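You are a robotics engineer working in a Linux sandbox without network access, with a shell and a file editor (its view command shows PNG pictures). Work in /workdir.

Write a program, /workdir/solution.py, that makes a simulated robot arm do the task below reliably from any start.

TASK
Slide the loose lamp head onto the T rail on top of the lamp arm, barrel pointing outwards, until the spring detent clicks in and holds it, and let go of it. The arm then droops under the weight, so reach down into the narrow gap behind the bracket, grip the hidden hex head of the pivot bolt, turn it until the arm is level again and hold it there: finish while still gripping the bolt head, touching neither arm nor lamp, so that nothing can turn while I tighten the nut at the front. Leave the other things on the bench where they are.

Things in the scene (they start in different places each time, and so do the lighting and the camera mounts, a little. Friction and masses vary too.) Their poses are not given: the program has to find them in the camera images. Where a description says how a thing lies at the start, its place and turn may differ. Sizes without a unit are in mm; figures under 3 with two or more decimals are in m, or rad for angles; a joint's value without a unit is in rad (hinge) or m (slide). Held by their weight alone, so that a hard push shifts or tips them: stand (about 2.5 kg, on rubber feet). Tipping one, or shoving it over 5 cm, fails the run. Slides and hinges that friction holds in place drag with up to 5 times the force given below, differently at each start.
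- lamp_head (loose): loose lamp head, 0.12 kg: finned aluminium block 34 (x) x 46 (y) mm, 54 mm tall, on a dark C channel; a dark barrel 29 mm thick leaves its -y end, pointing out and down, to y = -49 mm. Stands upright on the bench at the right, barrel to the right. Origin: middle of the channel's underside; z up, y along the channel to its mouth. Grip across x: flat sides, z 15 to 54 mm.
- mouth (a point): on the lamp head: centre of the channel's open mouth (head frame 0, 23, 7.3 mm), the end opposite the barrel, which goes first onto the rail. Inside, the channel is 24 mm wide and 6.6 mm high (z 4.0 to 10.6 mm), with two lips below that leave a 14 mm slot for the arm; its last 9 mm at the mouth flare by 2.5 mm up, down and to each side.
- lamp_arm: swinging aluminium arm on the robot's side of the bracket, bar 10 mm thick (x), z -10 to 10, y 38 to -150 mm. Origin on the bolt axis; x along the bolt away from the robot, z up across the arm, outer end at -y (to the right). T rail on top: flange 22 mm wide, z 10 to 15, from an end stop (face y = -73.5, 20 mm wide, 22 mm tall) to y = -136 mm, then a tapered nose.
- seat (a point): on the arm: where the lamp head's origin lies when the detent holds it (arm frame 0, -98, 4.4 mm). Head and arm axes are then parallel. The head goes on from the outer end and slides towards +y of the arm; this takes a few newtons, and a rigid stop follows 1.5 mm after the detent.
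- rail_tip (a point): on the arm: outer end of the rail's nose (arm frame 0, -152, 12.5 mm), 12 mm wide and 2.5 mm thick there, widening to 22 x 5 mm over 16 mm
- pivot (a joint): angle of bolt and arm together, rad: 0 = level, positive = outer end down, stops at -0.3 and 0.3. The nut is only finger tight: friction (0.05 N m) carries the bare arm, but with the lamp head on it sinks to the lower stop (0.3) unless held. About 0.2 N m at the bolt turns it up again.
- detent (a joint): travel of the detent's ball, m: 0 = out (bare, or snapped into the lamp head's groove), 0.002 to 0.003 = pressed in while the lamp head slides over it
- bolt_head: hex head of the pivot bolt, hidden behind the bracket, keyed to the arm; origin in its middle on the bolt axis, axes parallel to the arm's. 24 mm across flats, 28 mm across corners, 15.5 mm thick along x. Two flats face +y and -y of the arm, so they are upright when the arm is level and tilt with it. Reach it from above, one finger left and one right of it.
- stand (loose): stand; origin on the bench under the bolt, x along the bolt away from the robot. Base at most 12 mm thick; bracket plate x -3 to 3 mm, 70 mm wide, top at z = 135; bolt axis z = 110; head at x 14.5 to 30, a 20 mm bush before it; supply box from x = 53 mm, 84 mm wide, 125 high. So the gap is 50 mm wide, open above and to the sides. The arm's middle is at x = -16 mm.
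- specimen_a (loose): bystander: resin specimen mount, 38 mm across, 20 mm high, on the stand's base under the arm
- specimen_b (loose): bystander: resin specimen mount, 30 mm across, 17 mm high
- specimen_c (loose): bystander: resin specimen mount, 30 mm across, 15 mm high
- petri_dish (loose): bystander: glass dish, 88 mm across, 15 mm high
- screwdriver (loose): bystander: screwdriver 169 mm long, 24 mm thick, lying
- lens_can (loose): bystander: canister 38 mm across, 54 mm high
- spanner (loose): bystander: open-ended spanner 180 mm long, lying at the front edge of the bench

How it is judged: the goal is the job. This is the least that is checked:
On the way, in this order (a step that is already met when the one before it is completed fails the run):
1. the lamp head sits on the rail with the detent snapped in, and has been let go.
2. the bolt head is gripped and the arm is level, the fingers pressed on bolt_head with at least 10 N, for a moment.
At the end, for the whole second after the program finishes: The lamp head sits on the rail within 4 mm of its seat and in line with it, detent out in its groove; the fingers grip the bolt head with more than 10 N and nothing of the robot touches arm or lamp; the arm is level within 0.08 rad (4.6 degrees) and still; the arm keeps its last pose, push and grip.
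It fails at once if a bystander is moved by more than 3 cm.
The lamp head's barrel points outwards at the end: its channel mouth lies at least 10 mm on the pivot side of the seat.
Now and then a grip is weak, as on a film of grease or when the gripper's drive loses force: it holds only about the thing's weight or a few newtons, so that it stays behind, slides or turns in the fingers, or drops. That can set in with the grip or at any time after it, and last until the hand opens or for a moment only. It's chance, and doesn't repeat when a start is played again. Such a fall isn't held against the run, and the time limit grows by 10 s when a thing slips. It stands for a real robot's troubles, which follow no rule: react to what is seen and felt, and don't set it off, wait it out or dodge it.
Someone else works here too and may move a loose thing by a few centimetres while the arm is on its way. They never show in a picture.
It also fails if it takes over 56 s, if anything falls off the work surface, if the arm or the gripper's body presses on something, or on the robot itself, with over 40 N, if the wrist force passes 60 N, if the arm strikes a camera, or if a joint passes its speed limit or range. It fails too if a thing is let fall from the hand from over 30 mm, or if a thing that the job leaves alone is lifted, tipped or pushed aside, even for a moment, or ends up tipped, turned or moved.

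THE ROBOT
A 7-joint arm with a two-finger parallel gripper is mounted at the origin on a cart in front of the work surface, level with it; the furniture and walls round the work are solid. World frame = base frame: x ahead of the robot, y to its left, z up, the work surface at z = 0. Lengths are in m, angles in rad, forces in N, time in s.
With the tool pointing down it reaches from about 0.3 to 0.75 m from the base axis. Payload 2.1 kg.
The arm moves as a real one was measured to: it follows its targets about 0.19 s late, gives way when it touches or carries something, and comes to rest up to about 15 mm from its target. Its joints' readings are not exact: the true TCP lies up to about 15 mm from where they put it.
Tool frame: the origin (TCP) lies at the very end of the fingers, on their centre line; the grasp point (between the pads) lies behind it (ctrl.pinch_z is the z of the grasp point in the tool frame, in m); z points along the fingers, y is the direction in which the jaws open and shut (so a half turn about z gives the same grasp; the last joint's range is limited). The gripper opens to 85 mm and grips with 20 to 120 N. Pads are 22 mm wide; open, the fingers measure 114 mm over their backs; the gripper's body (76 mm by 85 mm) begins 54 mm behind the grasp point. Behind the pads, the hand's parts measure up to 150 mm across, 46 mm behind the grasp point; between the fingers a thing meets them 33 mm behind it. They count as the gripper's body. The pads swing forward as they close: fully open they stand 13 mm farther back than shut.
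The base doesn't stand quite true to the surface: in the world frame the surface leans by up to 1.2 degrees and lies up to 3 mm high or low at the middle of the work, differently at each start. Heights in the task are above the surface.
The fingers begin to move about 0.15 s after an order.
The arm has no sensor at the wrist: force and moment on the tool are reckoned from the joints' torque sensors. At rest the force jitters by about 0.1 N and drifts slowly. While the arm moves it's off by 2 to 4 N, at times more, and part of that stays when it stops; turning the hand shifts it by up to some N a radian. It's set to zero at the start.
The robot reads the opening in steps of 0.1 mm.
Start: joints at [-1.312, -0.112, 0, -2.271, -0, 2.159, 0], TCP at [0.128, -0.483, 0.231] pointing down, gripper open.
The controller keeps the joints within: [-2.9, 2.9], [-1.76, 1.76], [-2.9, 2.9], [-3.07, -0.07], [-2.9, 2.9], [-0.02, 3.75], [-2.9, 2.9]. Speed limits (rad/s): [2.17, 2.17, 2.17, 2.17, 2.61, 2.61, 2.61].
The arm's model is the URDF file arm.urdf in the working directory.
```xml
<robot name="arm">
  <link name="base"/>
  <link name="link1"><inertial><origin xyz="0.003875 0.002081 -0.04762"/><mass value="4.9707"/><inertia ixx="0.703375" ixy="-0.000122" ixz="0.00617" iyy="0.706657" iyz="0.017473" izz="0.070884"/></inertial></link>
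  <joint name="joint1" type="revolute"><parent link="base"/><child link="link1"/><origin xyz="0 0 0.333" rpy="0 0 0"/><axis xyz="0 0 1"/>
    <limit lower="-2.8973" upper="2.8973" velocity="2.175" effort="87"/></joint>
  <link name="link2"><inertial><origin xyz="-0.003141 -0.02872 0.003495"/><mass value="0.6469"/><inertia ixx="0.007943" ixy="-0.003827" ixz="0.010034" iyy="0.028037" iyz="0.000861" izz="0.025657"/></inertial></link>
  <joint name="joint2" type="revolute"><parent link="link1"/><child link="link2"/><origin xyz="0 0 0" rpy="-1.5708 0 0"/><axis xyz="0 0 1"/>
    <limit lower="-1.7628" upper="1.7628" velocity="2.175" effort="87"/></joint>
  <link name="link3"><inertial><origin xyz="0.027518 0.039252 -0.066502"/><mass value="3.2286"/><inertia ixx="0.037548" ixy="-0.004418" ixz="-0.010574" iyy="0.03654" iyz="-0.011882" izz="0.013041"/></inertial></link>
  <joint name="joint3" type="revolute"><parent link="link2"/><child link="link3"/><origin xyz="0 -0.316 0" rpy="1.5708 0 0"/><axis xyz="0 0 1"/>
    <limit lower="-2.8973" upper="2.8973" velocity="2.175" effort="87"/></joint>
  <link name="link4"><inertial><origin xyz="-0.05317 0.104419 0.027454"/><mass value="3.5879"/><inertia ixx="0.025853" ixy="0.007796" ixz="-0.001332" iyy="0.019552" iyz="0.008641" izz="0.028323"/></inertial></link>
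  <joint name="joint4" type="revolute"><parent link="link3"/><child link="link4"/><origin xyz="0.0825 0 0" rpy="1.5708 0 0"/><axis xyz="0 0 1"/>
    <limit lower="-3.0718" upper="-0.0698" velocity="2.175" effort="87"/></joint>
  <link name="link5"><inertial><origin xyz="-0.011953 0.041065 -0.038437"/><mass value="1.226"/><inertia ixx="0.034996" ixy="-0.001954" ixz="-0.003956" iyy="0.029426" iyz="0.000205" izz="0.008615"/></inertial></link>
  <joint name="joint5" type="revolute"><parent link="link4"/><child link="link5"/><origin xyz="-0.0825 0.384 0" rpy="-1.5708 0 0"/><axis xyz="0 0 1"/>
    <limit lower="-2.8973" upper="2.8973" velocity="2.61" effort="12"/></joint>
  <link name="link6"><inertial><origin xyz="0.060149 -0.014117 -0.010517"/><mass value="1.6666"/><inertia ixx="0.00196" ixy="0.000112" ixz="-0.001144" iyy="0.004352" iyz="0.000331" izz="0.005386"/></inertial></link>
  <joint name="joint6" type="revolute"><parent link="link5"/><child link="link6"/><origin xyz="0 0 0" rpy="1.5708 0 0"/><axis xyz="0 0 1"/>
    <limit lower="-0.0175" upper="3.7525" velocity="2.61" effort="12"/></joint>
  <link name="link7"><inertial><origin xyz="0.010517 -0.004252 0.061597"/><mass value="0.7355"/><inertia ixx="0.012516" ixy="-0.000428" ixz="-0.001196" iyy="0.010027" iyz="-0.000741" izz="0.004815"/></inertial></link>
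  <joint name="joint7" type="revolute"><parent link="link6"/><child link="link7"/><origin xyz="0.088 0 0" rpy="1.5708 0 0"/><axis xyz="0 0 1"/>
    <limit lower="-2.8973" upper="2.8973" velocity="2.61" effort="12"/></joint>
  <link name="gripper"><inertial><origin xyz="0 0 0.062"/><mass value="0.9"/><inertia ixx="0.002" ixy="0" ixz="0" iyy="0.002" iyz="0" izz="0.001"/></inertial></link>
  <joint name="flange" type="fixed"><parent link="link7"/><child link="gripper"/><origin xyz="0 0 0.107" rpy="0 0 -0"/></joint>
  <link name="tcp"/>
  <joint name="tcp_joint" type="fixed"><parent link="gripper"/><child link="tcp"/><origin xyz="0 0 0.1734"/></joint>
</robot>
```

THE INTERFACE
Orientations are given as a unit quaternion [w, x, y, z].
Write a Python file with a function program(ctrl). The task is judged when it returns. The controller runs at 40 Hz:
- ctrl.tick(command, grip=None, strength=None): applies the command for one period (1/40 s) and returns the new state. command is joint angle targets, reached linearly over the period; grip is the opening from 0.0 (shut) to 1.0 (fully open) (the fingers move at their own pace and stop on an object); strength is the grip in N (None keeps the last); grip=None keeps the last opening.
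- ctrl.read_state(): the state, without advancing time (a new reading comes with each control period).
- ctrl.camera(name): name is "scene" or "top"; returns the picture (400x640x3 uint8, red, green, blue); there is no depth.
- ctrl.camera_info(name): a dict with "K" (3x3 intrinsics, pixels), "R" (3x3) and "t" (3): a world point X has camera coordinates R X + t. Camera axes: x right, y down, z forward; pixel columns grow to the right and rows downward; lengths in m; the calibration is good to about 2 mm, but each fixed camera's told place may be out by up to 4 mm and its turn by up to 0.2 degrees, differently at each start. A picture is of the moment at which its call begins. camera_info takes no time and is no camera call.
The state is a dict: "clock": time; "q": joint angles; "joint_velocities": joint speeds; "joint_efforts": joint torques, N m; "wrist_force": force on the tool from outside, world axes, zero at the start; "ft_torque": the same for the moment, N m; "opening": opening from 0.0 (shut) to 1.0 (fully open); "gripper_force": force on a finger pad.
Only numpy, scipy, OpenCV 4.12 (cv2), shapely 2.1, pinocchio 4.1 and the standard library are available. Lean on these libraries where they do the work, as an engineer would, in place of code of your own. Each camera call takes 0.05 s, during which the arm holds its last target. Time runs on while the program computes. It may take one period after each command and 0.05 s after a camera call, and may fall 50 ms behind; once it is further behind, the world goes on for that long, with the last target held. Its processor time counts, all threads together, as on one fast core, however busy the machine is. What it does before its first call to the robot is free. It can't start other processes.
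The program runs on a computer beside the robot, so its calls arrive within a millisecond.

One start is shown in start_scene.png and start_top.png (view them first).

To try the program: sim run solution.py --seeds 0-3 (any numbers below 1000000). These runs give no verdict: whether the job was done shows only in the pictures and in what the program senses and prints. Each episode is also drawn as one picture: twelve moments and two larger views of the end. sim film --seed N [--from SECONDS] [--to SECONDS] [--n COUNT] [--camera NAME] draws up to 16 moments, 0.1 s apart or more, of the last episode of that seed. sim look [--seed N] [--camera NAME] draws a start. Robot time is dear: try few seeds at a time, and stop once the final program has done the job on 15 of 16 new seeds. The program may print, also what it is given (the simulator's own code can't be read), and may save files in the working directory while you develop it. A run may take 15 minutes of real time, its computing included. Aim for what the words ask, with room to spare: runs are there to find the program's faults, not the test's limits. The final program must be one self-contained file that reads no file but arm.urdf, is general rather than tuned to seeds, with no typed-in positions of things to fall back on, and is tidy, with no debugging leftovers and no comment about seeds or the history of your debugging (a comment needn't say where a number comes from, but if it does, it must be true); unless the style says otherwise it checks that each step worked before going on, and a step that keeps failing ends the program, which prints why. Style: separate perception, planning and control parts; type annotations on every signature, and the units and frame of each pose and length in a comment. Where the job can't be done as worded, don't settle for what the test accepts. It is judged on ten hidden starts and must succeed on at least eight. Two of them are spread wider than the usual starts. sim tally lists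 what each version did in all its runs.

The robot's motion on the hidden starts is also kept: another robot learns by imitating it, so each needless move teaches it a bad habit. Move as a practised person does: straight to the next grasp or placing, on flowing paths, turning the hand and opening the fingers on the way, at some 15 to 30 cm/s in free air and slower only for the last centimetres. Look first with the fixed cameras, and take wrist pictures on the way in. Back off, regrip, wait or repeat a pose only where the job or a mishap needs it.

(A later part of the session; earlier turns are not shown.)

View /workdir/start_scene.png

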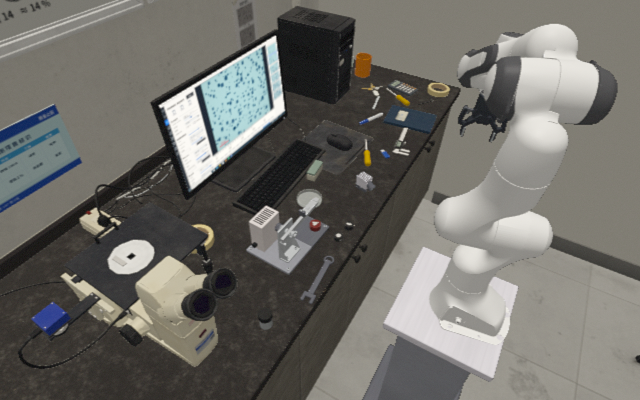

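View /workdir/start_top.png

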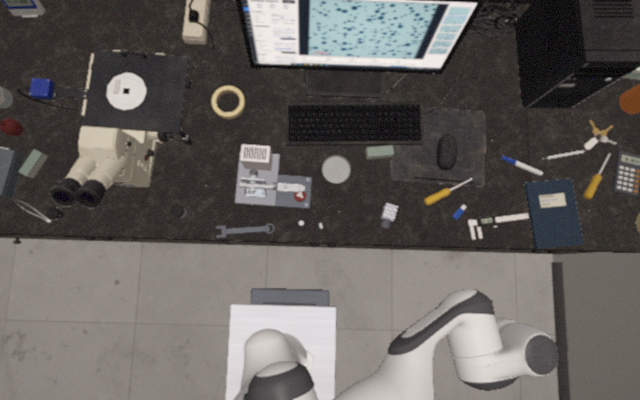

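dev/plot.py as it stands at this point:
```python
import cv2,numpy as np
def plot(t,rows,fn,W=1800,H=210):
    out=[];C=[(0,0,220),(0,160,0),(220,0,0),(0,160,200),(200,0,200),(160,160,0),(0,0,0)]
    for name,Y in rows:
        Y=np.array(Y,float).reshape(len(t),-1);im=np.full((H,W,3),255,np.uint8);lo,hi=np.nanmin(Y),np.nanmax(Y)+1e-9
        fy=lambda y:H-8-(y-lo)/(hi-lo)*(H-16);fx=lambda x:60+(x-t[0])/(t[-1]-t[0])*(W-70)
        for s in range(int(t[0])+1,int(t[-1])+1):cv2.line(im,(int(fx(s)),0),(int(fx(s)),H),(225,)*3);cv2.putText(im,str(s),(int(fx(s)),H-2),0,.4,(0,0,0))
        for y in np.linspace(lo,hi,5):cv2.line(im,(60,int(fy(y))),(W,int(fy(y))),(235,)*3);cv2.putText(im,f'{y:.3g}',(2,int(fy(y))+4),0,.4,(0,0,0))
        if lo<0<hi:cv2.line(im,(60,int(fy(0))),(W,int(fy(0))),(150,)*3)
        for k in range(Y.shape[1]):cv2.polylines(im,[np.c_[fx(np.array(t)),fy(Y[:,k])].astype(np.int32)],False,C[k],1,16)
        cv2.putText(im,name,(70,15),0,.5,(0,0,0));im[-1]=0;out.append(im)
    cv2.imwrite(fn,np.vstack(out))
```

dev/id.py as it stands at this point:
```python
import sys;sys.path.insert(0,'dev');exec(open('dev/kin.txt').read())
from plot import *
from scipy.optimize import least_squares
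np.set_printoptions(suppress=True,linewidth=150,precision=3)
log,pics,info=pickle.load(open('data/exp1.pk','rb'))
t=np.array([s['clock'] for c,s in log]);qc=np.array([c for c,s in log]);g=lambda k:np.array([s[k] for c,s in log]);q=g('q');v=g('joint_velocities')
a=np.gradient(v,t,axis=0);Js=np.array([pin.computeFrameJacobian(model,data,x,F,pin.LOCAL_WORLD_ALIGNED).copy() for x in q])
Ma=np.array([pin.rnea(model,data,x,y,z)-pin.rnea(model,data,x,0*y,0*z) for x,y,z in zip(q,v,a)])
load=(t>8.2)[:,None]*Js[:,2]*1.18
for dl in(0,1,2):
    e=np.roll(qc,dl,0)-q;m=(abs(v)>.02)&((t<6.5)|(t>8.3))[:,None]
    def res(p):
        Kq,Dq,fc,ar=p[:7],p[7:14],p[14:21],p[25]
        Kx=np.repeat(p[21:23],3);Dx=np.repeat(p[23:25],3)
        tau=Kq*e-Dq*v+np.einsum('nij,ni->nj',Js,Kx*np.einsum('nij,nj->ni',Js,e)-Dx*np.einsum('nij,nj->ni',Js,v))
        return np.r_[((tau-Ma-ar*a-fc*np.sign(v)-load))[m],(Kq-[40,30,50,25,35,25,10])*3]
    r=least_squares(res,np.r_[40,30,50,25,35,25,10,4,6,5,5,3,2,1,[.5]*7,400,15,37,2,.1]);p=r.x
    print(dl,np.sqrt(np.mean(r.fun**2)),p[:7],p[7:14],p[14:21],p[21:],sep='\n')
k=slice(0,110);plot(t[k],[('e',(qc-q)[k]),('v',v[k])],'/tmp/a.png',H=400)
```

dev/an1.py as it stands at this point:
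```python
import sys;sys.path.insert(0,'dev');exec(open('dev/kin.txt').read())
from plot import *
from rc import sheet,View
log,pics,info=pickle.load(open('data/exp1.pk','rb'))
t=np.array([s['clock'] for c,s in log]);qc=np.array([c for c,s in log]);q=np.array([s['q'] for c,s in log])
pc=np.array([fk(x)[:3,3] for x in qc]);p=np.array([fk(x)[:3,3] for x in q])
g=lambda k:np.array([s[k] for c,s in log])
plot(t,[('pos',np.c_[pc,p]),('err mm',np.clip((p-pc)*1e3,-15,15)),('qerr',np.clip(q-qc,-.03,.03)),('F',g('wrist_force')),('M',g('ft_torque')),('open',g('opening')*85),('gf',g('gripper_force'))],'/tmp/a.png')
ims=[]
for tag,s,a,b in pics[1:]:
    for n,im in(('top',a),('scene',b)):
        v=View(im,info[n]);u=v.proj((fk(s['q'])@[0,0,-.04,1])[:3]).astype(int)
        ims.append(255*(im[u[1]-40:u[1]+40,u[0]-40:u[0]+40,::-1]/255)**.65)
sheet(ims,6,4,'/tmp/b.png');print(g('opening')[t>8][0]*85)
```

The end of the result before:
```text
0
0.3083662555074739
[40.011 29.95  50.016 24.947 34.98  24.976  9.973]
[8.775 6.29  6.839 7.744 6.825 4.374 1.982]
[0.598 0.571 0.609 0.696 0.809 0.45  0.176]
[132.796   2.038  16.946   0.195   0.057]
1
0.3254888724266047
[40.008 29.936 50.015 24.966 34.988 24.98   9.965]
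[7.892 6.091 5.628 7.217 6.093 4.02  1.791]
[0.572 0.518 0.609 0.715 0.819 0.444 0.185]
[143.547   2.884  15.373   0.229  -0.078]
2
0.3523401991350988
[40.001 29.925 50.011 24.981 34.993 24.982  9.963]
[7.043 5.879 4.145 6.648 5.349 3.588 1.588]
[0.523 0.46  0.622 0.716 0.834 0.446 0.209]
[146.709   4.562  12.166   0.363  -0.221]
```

```bash
cd /workdir; cat >> dev/id.py <<'E'
print('----')
tq=g('joint_efforts');G=np.array([pin.computeGeneralizedGravity(model,data,x).copy() for x in q])
plot(t,[('tq-G',np.clip(tq-G,-3,3)),('Ma',Ma),('v',np.clip(v,-.2,.2))]+[(f'j{j}',np.c_[np.clip((qc-q)[:,j],-.06,.06),np.clip(v[:,j]*.19,-.06,.06)]) for j in range(7)],'/tmp/a.png',H=170)
for j in range(7):
  for dl in (0,1,2):
    e=np.roll(qc,dl,0)-q;m=(abs(v[:,j])>.015)&((t<6.5)|(t>8.3))
    A=np.c_[v[:,j],np.sign(v[:,j]),Ma[:,j],load[:,j],np.ones(len(t))][m];x=np.linalg.lstsq(A,e[m,j],rcond=None)[0];print(j,dl,x,np.std(A@x-e[m,j]).round(4))
E
python dev/id.py | sed -n '/----/,$p'
```

View /tmp/a.png

```text
----
0 0 [0.156 0.013 0.005 0.    0.004] 0.0029
0 1 [0.13  0.013 0.003 0.    0.004] 0.0027
0 2 [0.104 0.013 0.002 0.    0.004] 0.0027
1 0 [ 0.212  0.019  0.012  0.004 -0.01 ] 0.0092
1 1 [ 0.197  0.018  0.01   0.001 -0.012] 0.008
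1 2 [ 0.18   0.018  0.008 -0.002 -0.013] 0.0072
2 0 [ 0.126  0.006  0.008  0.026 -0.009] 0.0041
2 1 [ 0.119  0.005  0.006  0.02  -0.009] 0.0037
2 2 [ 0.11   0.005  0.005  0.014 -0.009] 0.0034
3 0 [ 0.268  0.019 -0.011  0.002 -0.002] 0.0116
3 1 [ 0.249  0.019 -0.011  0.002 -0.002] 0.0099
3 2 [ 0.229  0.018 -0.01   0.002 -0.002] 0.0083
4 0 [ 0.157  0.018  0.039 -0.043  0.005] 0.0047
4 1 [ 0.132  0.02  -0.01  -0.028  0.004] 0.0036
4 2 [ 0.107  0.021 -0.049 -0.018  0.002] 0.0029
5 0 [ 0.159  0.021 -0.106 -0.206 -0.007] 0.0072
5 1 [ 0.153  0.019 -0.087 -0.266 -0.007] 0.0067
5 2 [ 0.145  0.017 -0.068 -0.324 -0.007] 0.0064
6 0 [ 0.187  0.017 -1.29   0.    -0.002] 0.0116
6 1 [ 0.163  0.017 -1.317  0.    -0.002] 0.0096
6 2 [ 0.138  0.017 -1.351  0.    -0.002] 0.0079
```

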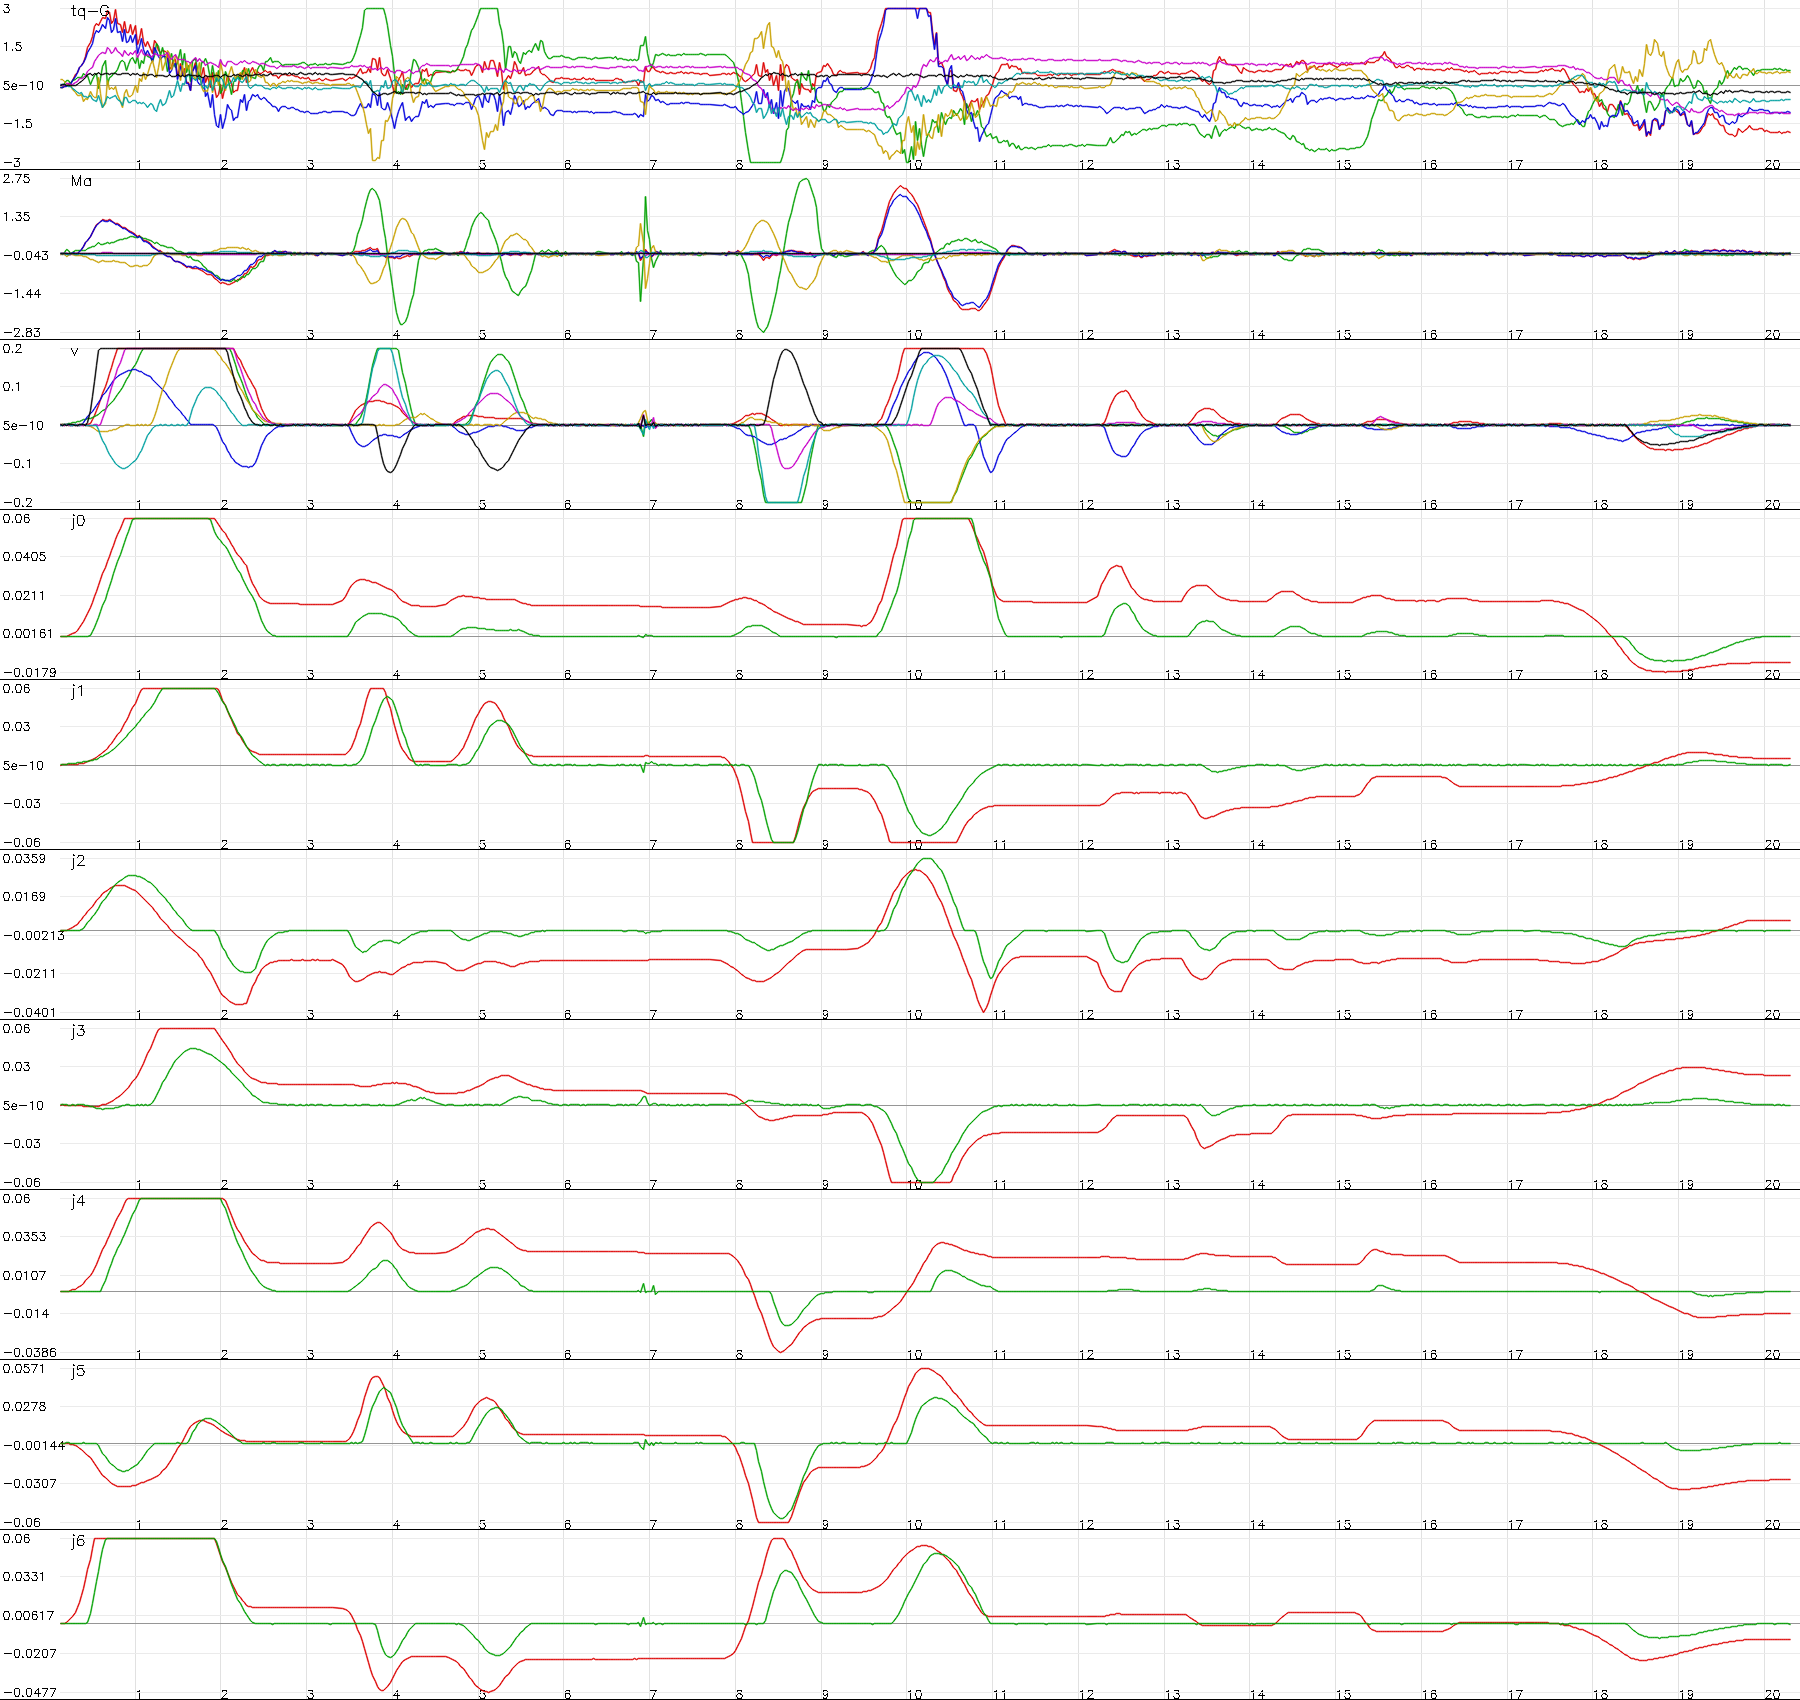

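```bash
cd /workdir; cat >> dev/id.py <<'E'
print('====')
ok=np.r_[[False]*6,(t[6:]-t[:-6])<.151]&((t<6.7)|(t>7.2))
for dl in(0,1,2,3,4):
    e=np.roll(qc,dl,0)-q
    def mod(p):
        Kq,Dq=p[:7],p[7:14];Kx=np.repeat(p[14:16],3);Dx=np.repeat(p[16:18],3)
        return Kq*e-Dq*v+np.einsum('nij,ni->nj',Js,Kx*np.einsum('nij,nj->ni',Js,e)-Dx*np.einsum('nij,nj->ni',Js,v))+p[18:25]
    r=least_squares(lambda p:(mod(p)-(tq-G))[ok].ravel(),np.r_[40,30,50,25,35,25,10,4,6,5,5,3,2,1,400,15,37,2,[0]*7]);p=r.x
    print(dl,np.sqrt(np.mean(r.fun**2)),p[:7],p[7:14],p[14:18],p[18:])
    tau=mod(p)-p[18:25]-Ma-load
    for j in range(7):
        m=ok&(abs(v[:,j])>.01);A=np.c_[v[:,j],np.sign(v[:,j]),a[:,j],np.ones(len(t))][m];x=np.linalg.lstsq(A,tau[m,j],rcond=None)[0]
        if dl in(1,2):print('   ',j,x,np.std(A@x-tau[m,j]).round(3))
E
python dev/id.py | sed -n '/====/,$p'
```

```text
====
0 0.42760992780070634 [55.485 49.289 45.259 18.149 45.923 25.349 17.234] [11.167 10.264  7.861  4.111  8.391  4.138  2.991] [173.44   -5.191  17.591  -1.186] [-0.53   0.538 -0.389 -0.802 -0.296 -0.218  0.099]
1 0.41408252720075966 [53.41  53.873 50.484 18.437 46.392 28.367 19.034] [ 9.478 10.803  7.856  4.319  7.328  4.632  2.938] [212.82   -5.579  19.804  -1.134] [-0.519  0.729 -0.346 -0.942 -0.327 -0.241  0.105]
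    0 [2.402 0.891 0.115 0.07 ] 0.205
    1 [ 0.849  1.164  0.288 -0.915] 0.263
    2 [-0.316  1.018 -0.625  0.579] 0.305
    3 [3.071 0.565 0.601 0.268] 0.205
    4 [0.741 0.856 0.49  0.202] 0.17
    5 [-0.245  0.435  0.268 -0.184] 0.395
    6 [ 0.231  0.214  0.22  -0.04 ] 0.16
2 0.41037619616891646 [49.601 58.112 56.336 18.416 46.092 31.072 20.447] [ 7.574 11.031  7.334  4.398  6.08   4.913  2.726] [254.852  -5.846  20.721  -1.037] [-0.486  0.927 -0.29  -1.093 -0.351 -0.269  0.111]
    0 [ 2.455  0.879 -0.129  0.033] 0.218
    1 [ 0.617  1.224  0.162 -1.121] 0.198
    2 [ 0.007  0.988 -0.739  0.497] 0.302
    3 [2.837 0.607 0.446 0.408] 0.21
    4 [0.756 0.864 0.307 0.212] 0.171
    5 [-0.503  0.476  0.191 -0.172] 0.428
    6 [ 0.177  0.239  0.179 -0.044] 0.167
3 0.4197390357934817 [44.968 61.626 61.473 18.069 45.12  33.054 21.291] [ 5.677 10.838  6.03   4.286  4.726  4.878  2.362] [293.699  -5.807  19.477  -0.881] [-0.44   1.11  -0.232 -1.235 -0.366 -0.298  0.114]
4 0.44231323087583785 [40.855 64.086 63.95  17.475 43.701 33.914 21.442] [ 3.987 10.151  3.847  3.933  3.362  4.454  1.877] [321.016  -5.271  15.451  -0.672] [-0.392  1.244 -0.191 -1.341 -0.371 -0.325  0.115]
```

```bash
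cd /workdir; cat > dev/sur.py <<'E'
import sys;sys.path.insert(0,'dev');exec(open('dev/kin.txt').read())
from plot import *
np.set_printoptions(suppress=True,linewidth=150,precision=3)
P0=np.r_[50,55,55,25,45,30,15, 9,11,7.3,6,6.5,4.5,2.6, .9,1.2,1,.6,.86,.47,.25, 230,1,20,.1, .2, .04, 0,0,0,0,0,0,0]
class Sim:
    def __init__(s,q,p=P0): s.q=q.copy();s.v=np.zeros(7);s.p=p;s.h=[q.copy()]*6;s.f=np.zeros(7)
    def tick(s,c,Fz=0,Fx=None):
        p=s.p;s.h=s.h[1:]+[c.copy()];J=pin.computeFrameJacobian(model,data,s.q,F,pin.LOCAL_WORLD_ALIGNED)
        K=np.diag(p[:7])+(J.T*np.repeat(p[21:23],3))@J;D=np.diag(p[7:14])+(J.T*np.repeat(p[23:25],3))@J
        M=pin.crba(model,data,s.q);M=np.triu(M)+np.triu(M,1).T+np.eye(7)*p[25];n=3;dt=.025/n
        A=M/dt+D+K*dt*.5;fc=p[14:21];dg=np.diag(A)
        for i in range(n):
            x=4+(i+.5)/n-p[26]/.025;k=int(x);cd=s.h[k]+(s.h[min(k+1,5)]-s.h[k])*(x-k)
            b=M@s.v/dt+K@(cd-s.q)-J[2]*Fz+p[27:34];v=s.v.copy()
            for _ in range(4):
                for j in range(7):
                    r=b[j]-A[j]@v+dg[j]*v[j];v[j]=(r-fc[j] if r>fc[j] else r+fc[j] if r<-fc[j] else 0)/dg[j]
            s.v=v;s.q=s.q+v*dt
        return s.q
log,pics,info=pickle.load(open('data/exp1.pk','rb'))
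t=np.array([s['clock'] for c,s in log]);qc=np.array([c for c,s in log]);q=np.array([s['q'] for c,s in log])
def replay(p):
    S=Sim(q[0],p);o=[]
    for i in range(len(t)):
        if i:
            for _ in range(round((t[i]-t[i-1])*40)-1):S.tick(qc[i-1],1.18*(t[i]>8.1))
        o.append(S.tick(qc[i],1.18*(t[i]>8.1)))
    return np.r_[(np.array(o)-q).ravel(),(p-P0)/sc*.004]
sc=np.r_[P0[:21],300,10,20,1,.3,.03,[.5]*7]
if __name__=='__main__':
    from multiprocessing import Pool
    pool=Pool(4);p=P0.copy()
    for it in range(9):
        R=pool.map(replay,[p]+[p+np.eye(34)[i]*sc*.02 for i in range(34)]);J=(np.array(R[1:])-R[0]).T/.02
        print(np.sqrt(np.mean(R[0]**2)));p=p-sc*np.linalg.solve(J.T@J+1e-4*np.eye(34),J.T@R[0]);p[:27]=np.maximum(p[:27],.01)
    print(p[:7],p[7:14],p[14:21],p[21:27],p[27:],sep='\n');np.save('data/sur.npy',p)
E
time OMP_NUM_THREADS=1 python dev/sur.py
```

```text
0.005762867347498168
0.002978582590943911
0.0013081386716242648
0.001215408498151604
0.0012172093665749138
0.001220062809587876
0.001224570480881989
0.0012267416584854991
0.0012275116591724377
[75.424 51.526 61.928 60.816 68.367 52.304 17.583]
[ 6.758  8.877  5.928 14.177  5.884  5.06   1.991]
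[1.157 1.328 0.619 1.232 1.658 1.211 0.579]
[328.833  21.012  23.8     2.473   0.01    0.086]
[-0.11   1.621  0.177 -0.987 -0.395  0.004  0.066]

real	0m12.786s
user	0m47.946s
sys	0m0.130s
```

```bash
cd /workdir; cat > dev/tune.py <<'E'
from sur import *
p0=np.load('data/sur.npy')
KQ=np.array([75,52,62,61,68,52,18.]);DQ=np.array([6.8,8.9,5.9,14,5.9,5,2]);FC=np.array([1.15,1.3,.6,1.2,1.65,1.2,.58]);KX=np.repeat([330,21.],3);DX=np.repeat([24,2.5],3)
# reference: the experiment's moves with short pauses, then slow straight slides
ref=[qc[i] for i in range(len(t)) if not(2.7<t[i]<3.4 or 6.1<t[i]<7.7 or 11.5<t[i]<12.1 or t[i]>13)]
M=fk(ref[-1])
for d,n in(([0,0,0],15),([.003,.03,.002],40),([0,.05,0],50),([0,0,0],25),([0,-.003,.003],12),([0,0,0],25)):
    A=M.copy();M=T(d)@M
    for i in range(n):
        u=(i+1)/n;u=u*u*(3-2*u);ref.append(ik(T(np.array(d)*u)@A,ref[-1]))
ref=np.array(ref);RP=[fk(x) for x in ref];sp=np.r_[0,np.linalg.norm(np.diff([m[:3,3] for m in RP],axis=0),axis=1)*40]
def run(g,p,show=False):
    kp,ki,ff,lam,v0,fd,kd,fm=g;S=Sim(ref[0],p);I=np.zeros(7);E=[];C=[];vf=np.zeros(7);N=4
    for i,r in enumerate(ref):
        vn=(r-ref[max(i-1,0)])*40;a=(vn-vf)*.5*40;vf=vf+.5*(vn-vf);past=ref[max(i-N,0)];e=past-S.q;ev=(past-ref[max(i-N-1,0)])*40-S.v
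        J=pin.computeFrameJacobian(model,data,r,F,pin.LOCAL_WORLD_ALIGNED);K=np.diag(KQ)+(J.T*KX)@J;D=np.diag(DQ)+(J.T*DX)@J
        I+=ki*np.clip(e,-.01,.01)/40
        c=r+np.linalg.solve(K,fd*D@vn+fm*pin.crba(model,data,r)@a+ff*FC*np.tanh((vn+lam*e)/v0))+kp*e+kd*ev+I
        X=fk(S.q);Y=RP[max(i-N,0)];E.append(np.r_[X[:3,3]-Y[:3,3],.15*pin.log3(X[:3,:3]@Y[:3,:3].T)]*1e3);C.append(c-r)
        S.tick(c,1.18*(i>215))
    E=np.array(E);w=1/(1+np.roll(sp,N)/.05)
    if show:plot(np.arange(len(E))/40,[('sp',sp),('E',np.clip(E[:,:3],-6,6)),('Erot mrad',np.clip(E[:,3:]/.15,-30,30)),('c',np.clip(C,-.08,.08))],'/tmp/a.png',H=260)
    return np.sqrt(np.mean((E*w[:,None])**2)*3)+150*np.sqrt(np.mean(np.diff(C,2,axis=0)**2))
rng=np.random.default_rng(0);PP=[]
for f,dl in((1,.086),(.7,.1),(1.3,.07),(1,.086)):
    p=p0*np.exp(rng.normal(0,.12,34));p[14:21]*=f;p[26]=dl;p[27:]+=rng.normal(0,.2,7);PP.append(p)
def cost(x): return np.mean([run(np.exp(x),p) for p in PP])
if __name__=='__main__':
    from multiprocessing import Pool
    pool=Pool(4);m=np.log([.8,4,.7,3,.02,1,.03,.7]);s=np.ones(8)*.5
    for it in range(14):
        X=m+s*rng.normal(size=(32,8));c=np.array(pool.map(cost,X));b=X[np.argsort(c)[:8]];m=b.mean(0);s=.6*s+.4*b.std(0)+.01;print(c.min().round(3),np.exp(m))
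    print(run(np.exp(m),PP[0],True))
E
cd /workdir; time PYTHONPATH=dev OMP_NUM_THREADS=1 python dev/tune.py
```

View /tmp/a.png

```text
Traceback (most recent call last):
  File "/workdir/dev/tune.py", line 1, in <module>
    from sur import *
  File "/workdir/dev/sur.py", line 1, in <module>
    import sys;sys.path.insert(0,'dev');exec(open('dev/kin.txt').read())
                                        ~~~~^^^^^^^^^^^^^^^^^^^^^^^^^^^^
  File "<string>", line 1, in <module>
ModuleNotFoundError: No module named 'pinocchio'

real	0m0.108s
user	0m0.087s
sys	0m0.012s
```

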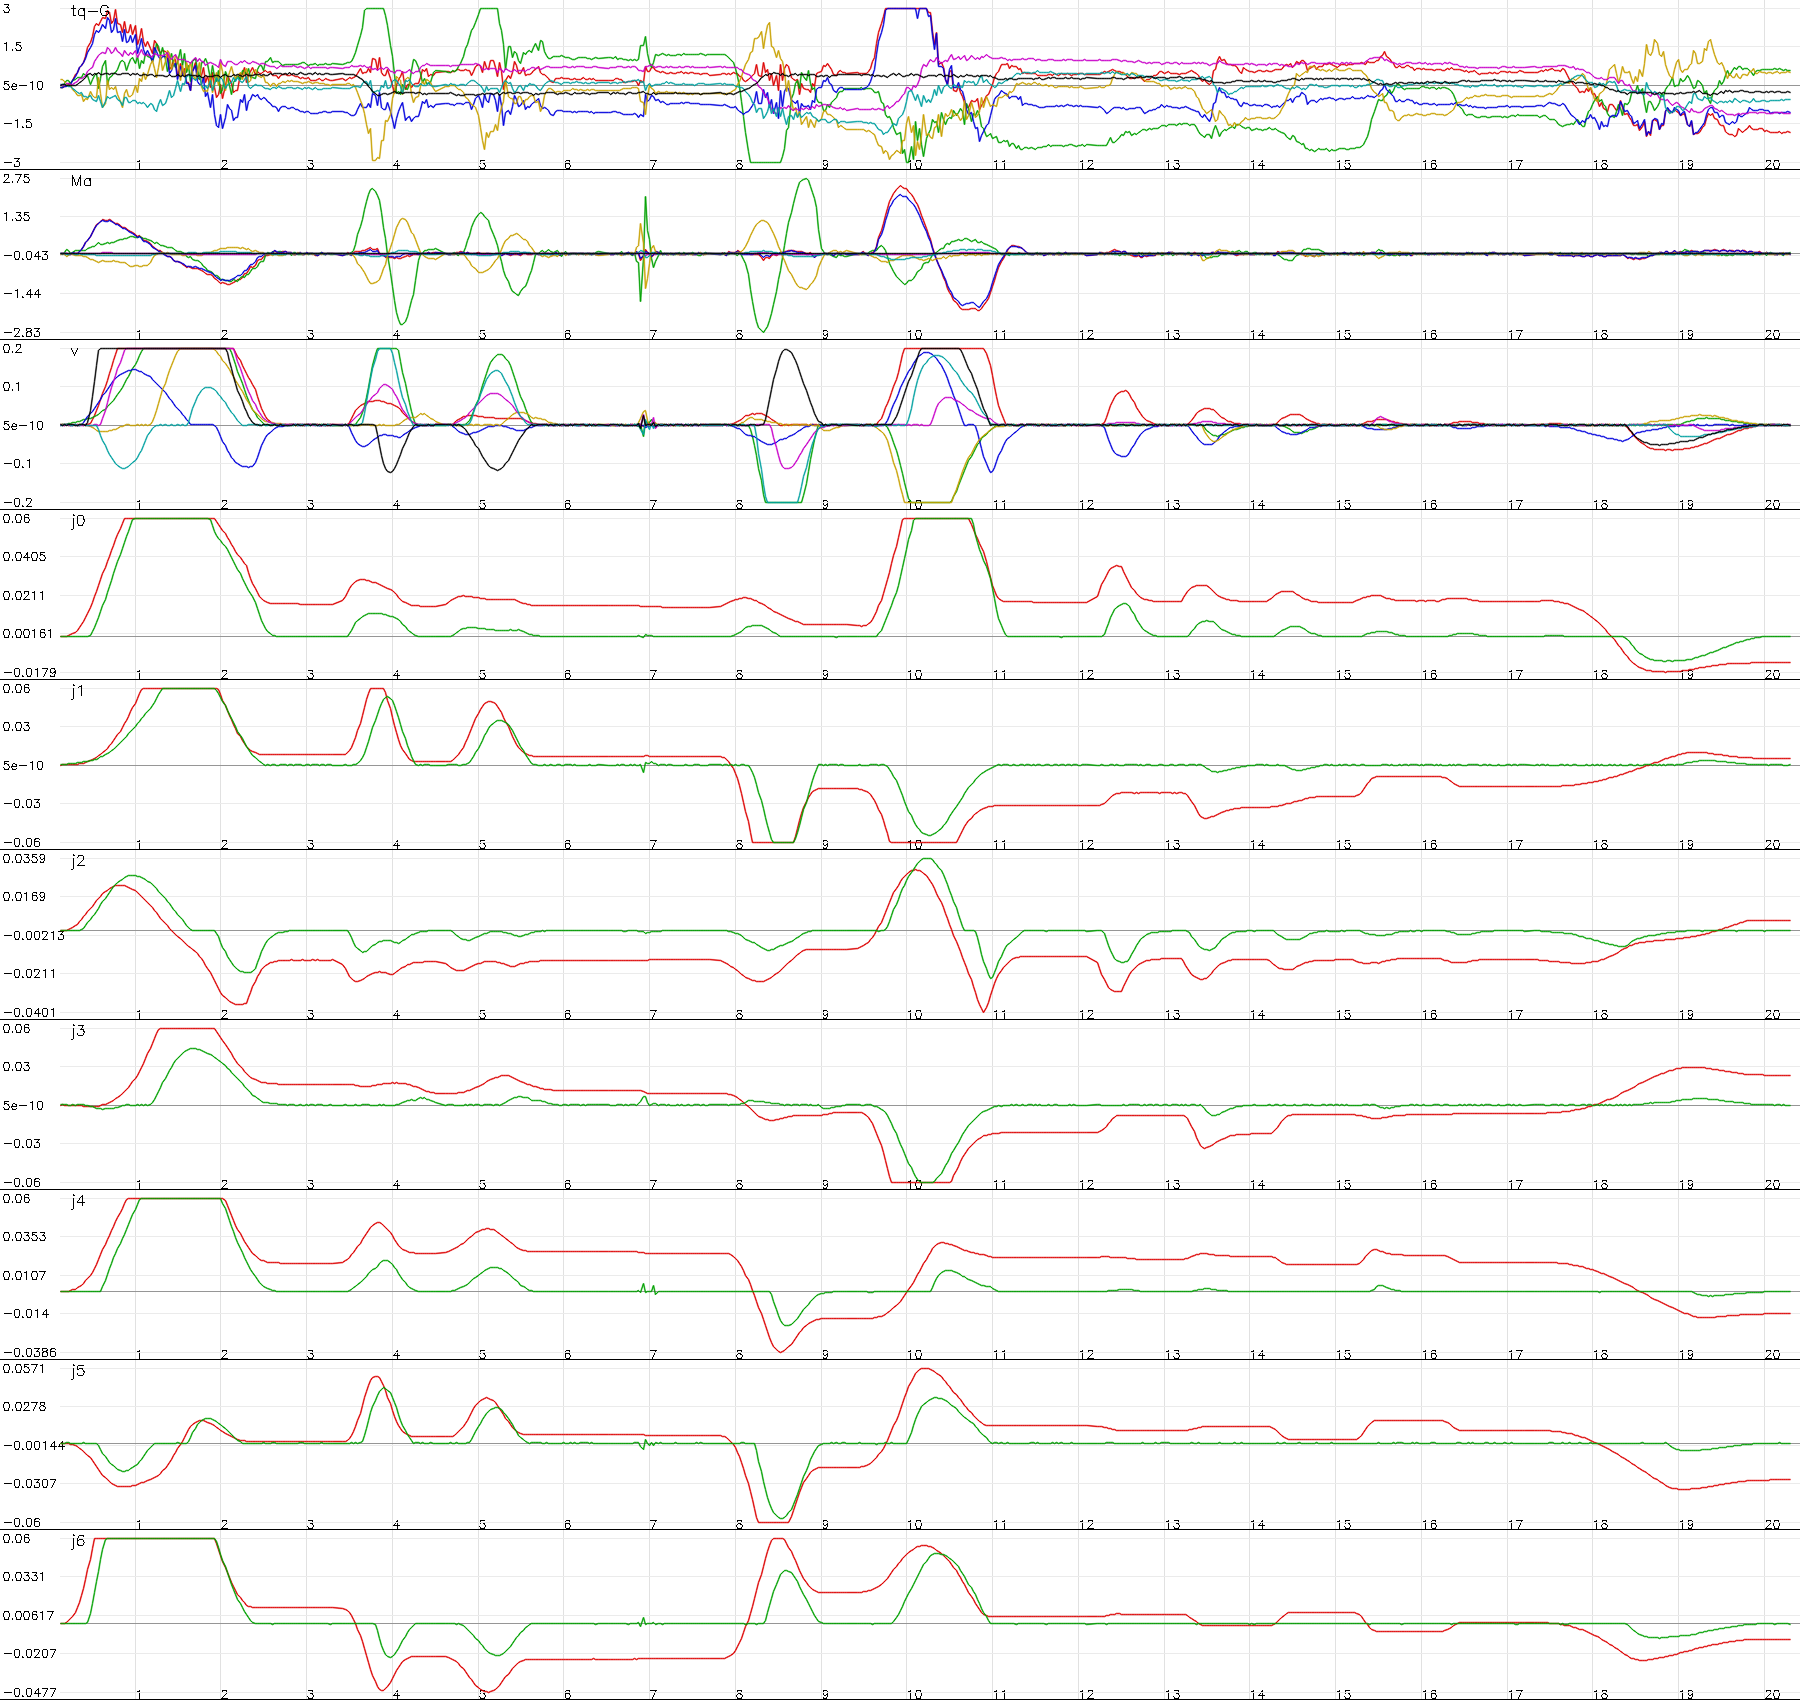

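```bash
cd /workdir; time OMP_NUM_THREADS=1 python dev/tune.py
```

View /tmp/a.png

```text
1.362 [0.611 3.242 0.482 3.35  0.022 0.863 0.029 0.864]
1.273 [0.648 2.899 0.524 3.328 0.025 0.776 0.029 0.909]
1.263 [0.619 2.89  0.587 3.93  0.024 0.856 0.033 0.878]
1.25 [0.615 2.694 0.539 4.501 0.019 0.956 0.034 0.974]
1.171 [0.674 2.457 0.529 5.784 0.02  0.937 0.064 0.984]
1.171 [0.722 2.486 0.561 5.818 0.017 1.029 0.078 0.959]
1.132 [0.601 2.497 0.59  6.136 0.017 1.022 0.084 0.978]
1.158 [0.629 2.345 0.612 7.548 0.017 0.993 0.07  1.061]
1.171 [0.621 2.666 0.608 6.276 0.022 0.986 0.068 0.971]
1.156 [0.68  2.444 0.664 5.056 0.019 0.988 0.075 0.919]
1.15 [0.657 2.599 0.672 5.782 0.021 0.99  0.084 0.907]
1.144 [0.647 2.654 0.623 6.992 0.021 0.98  0.086 0.928]
1.136 [0.689 2.944 0.639 6.482 0.02  0.963 0.088 0.945]
1.119 [0.634 3.228 0.609 7.379 0.02  0.957 0.09  0.982]
1.0170187203910939

real	1m2.805s
user	4m6.474s
sys	0m0.153s
```

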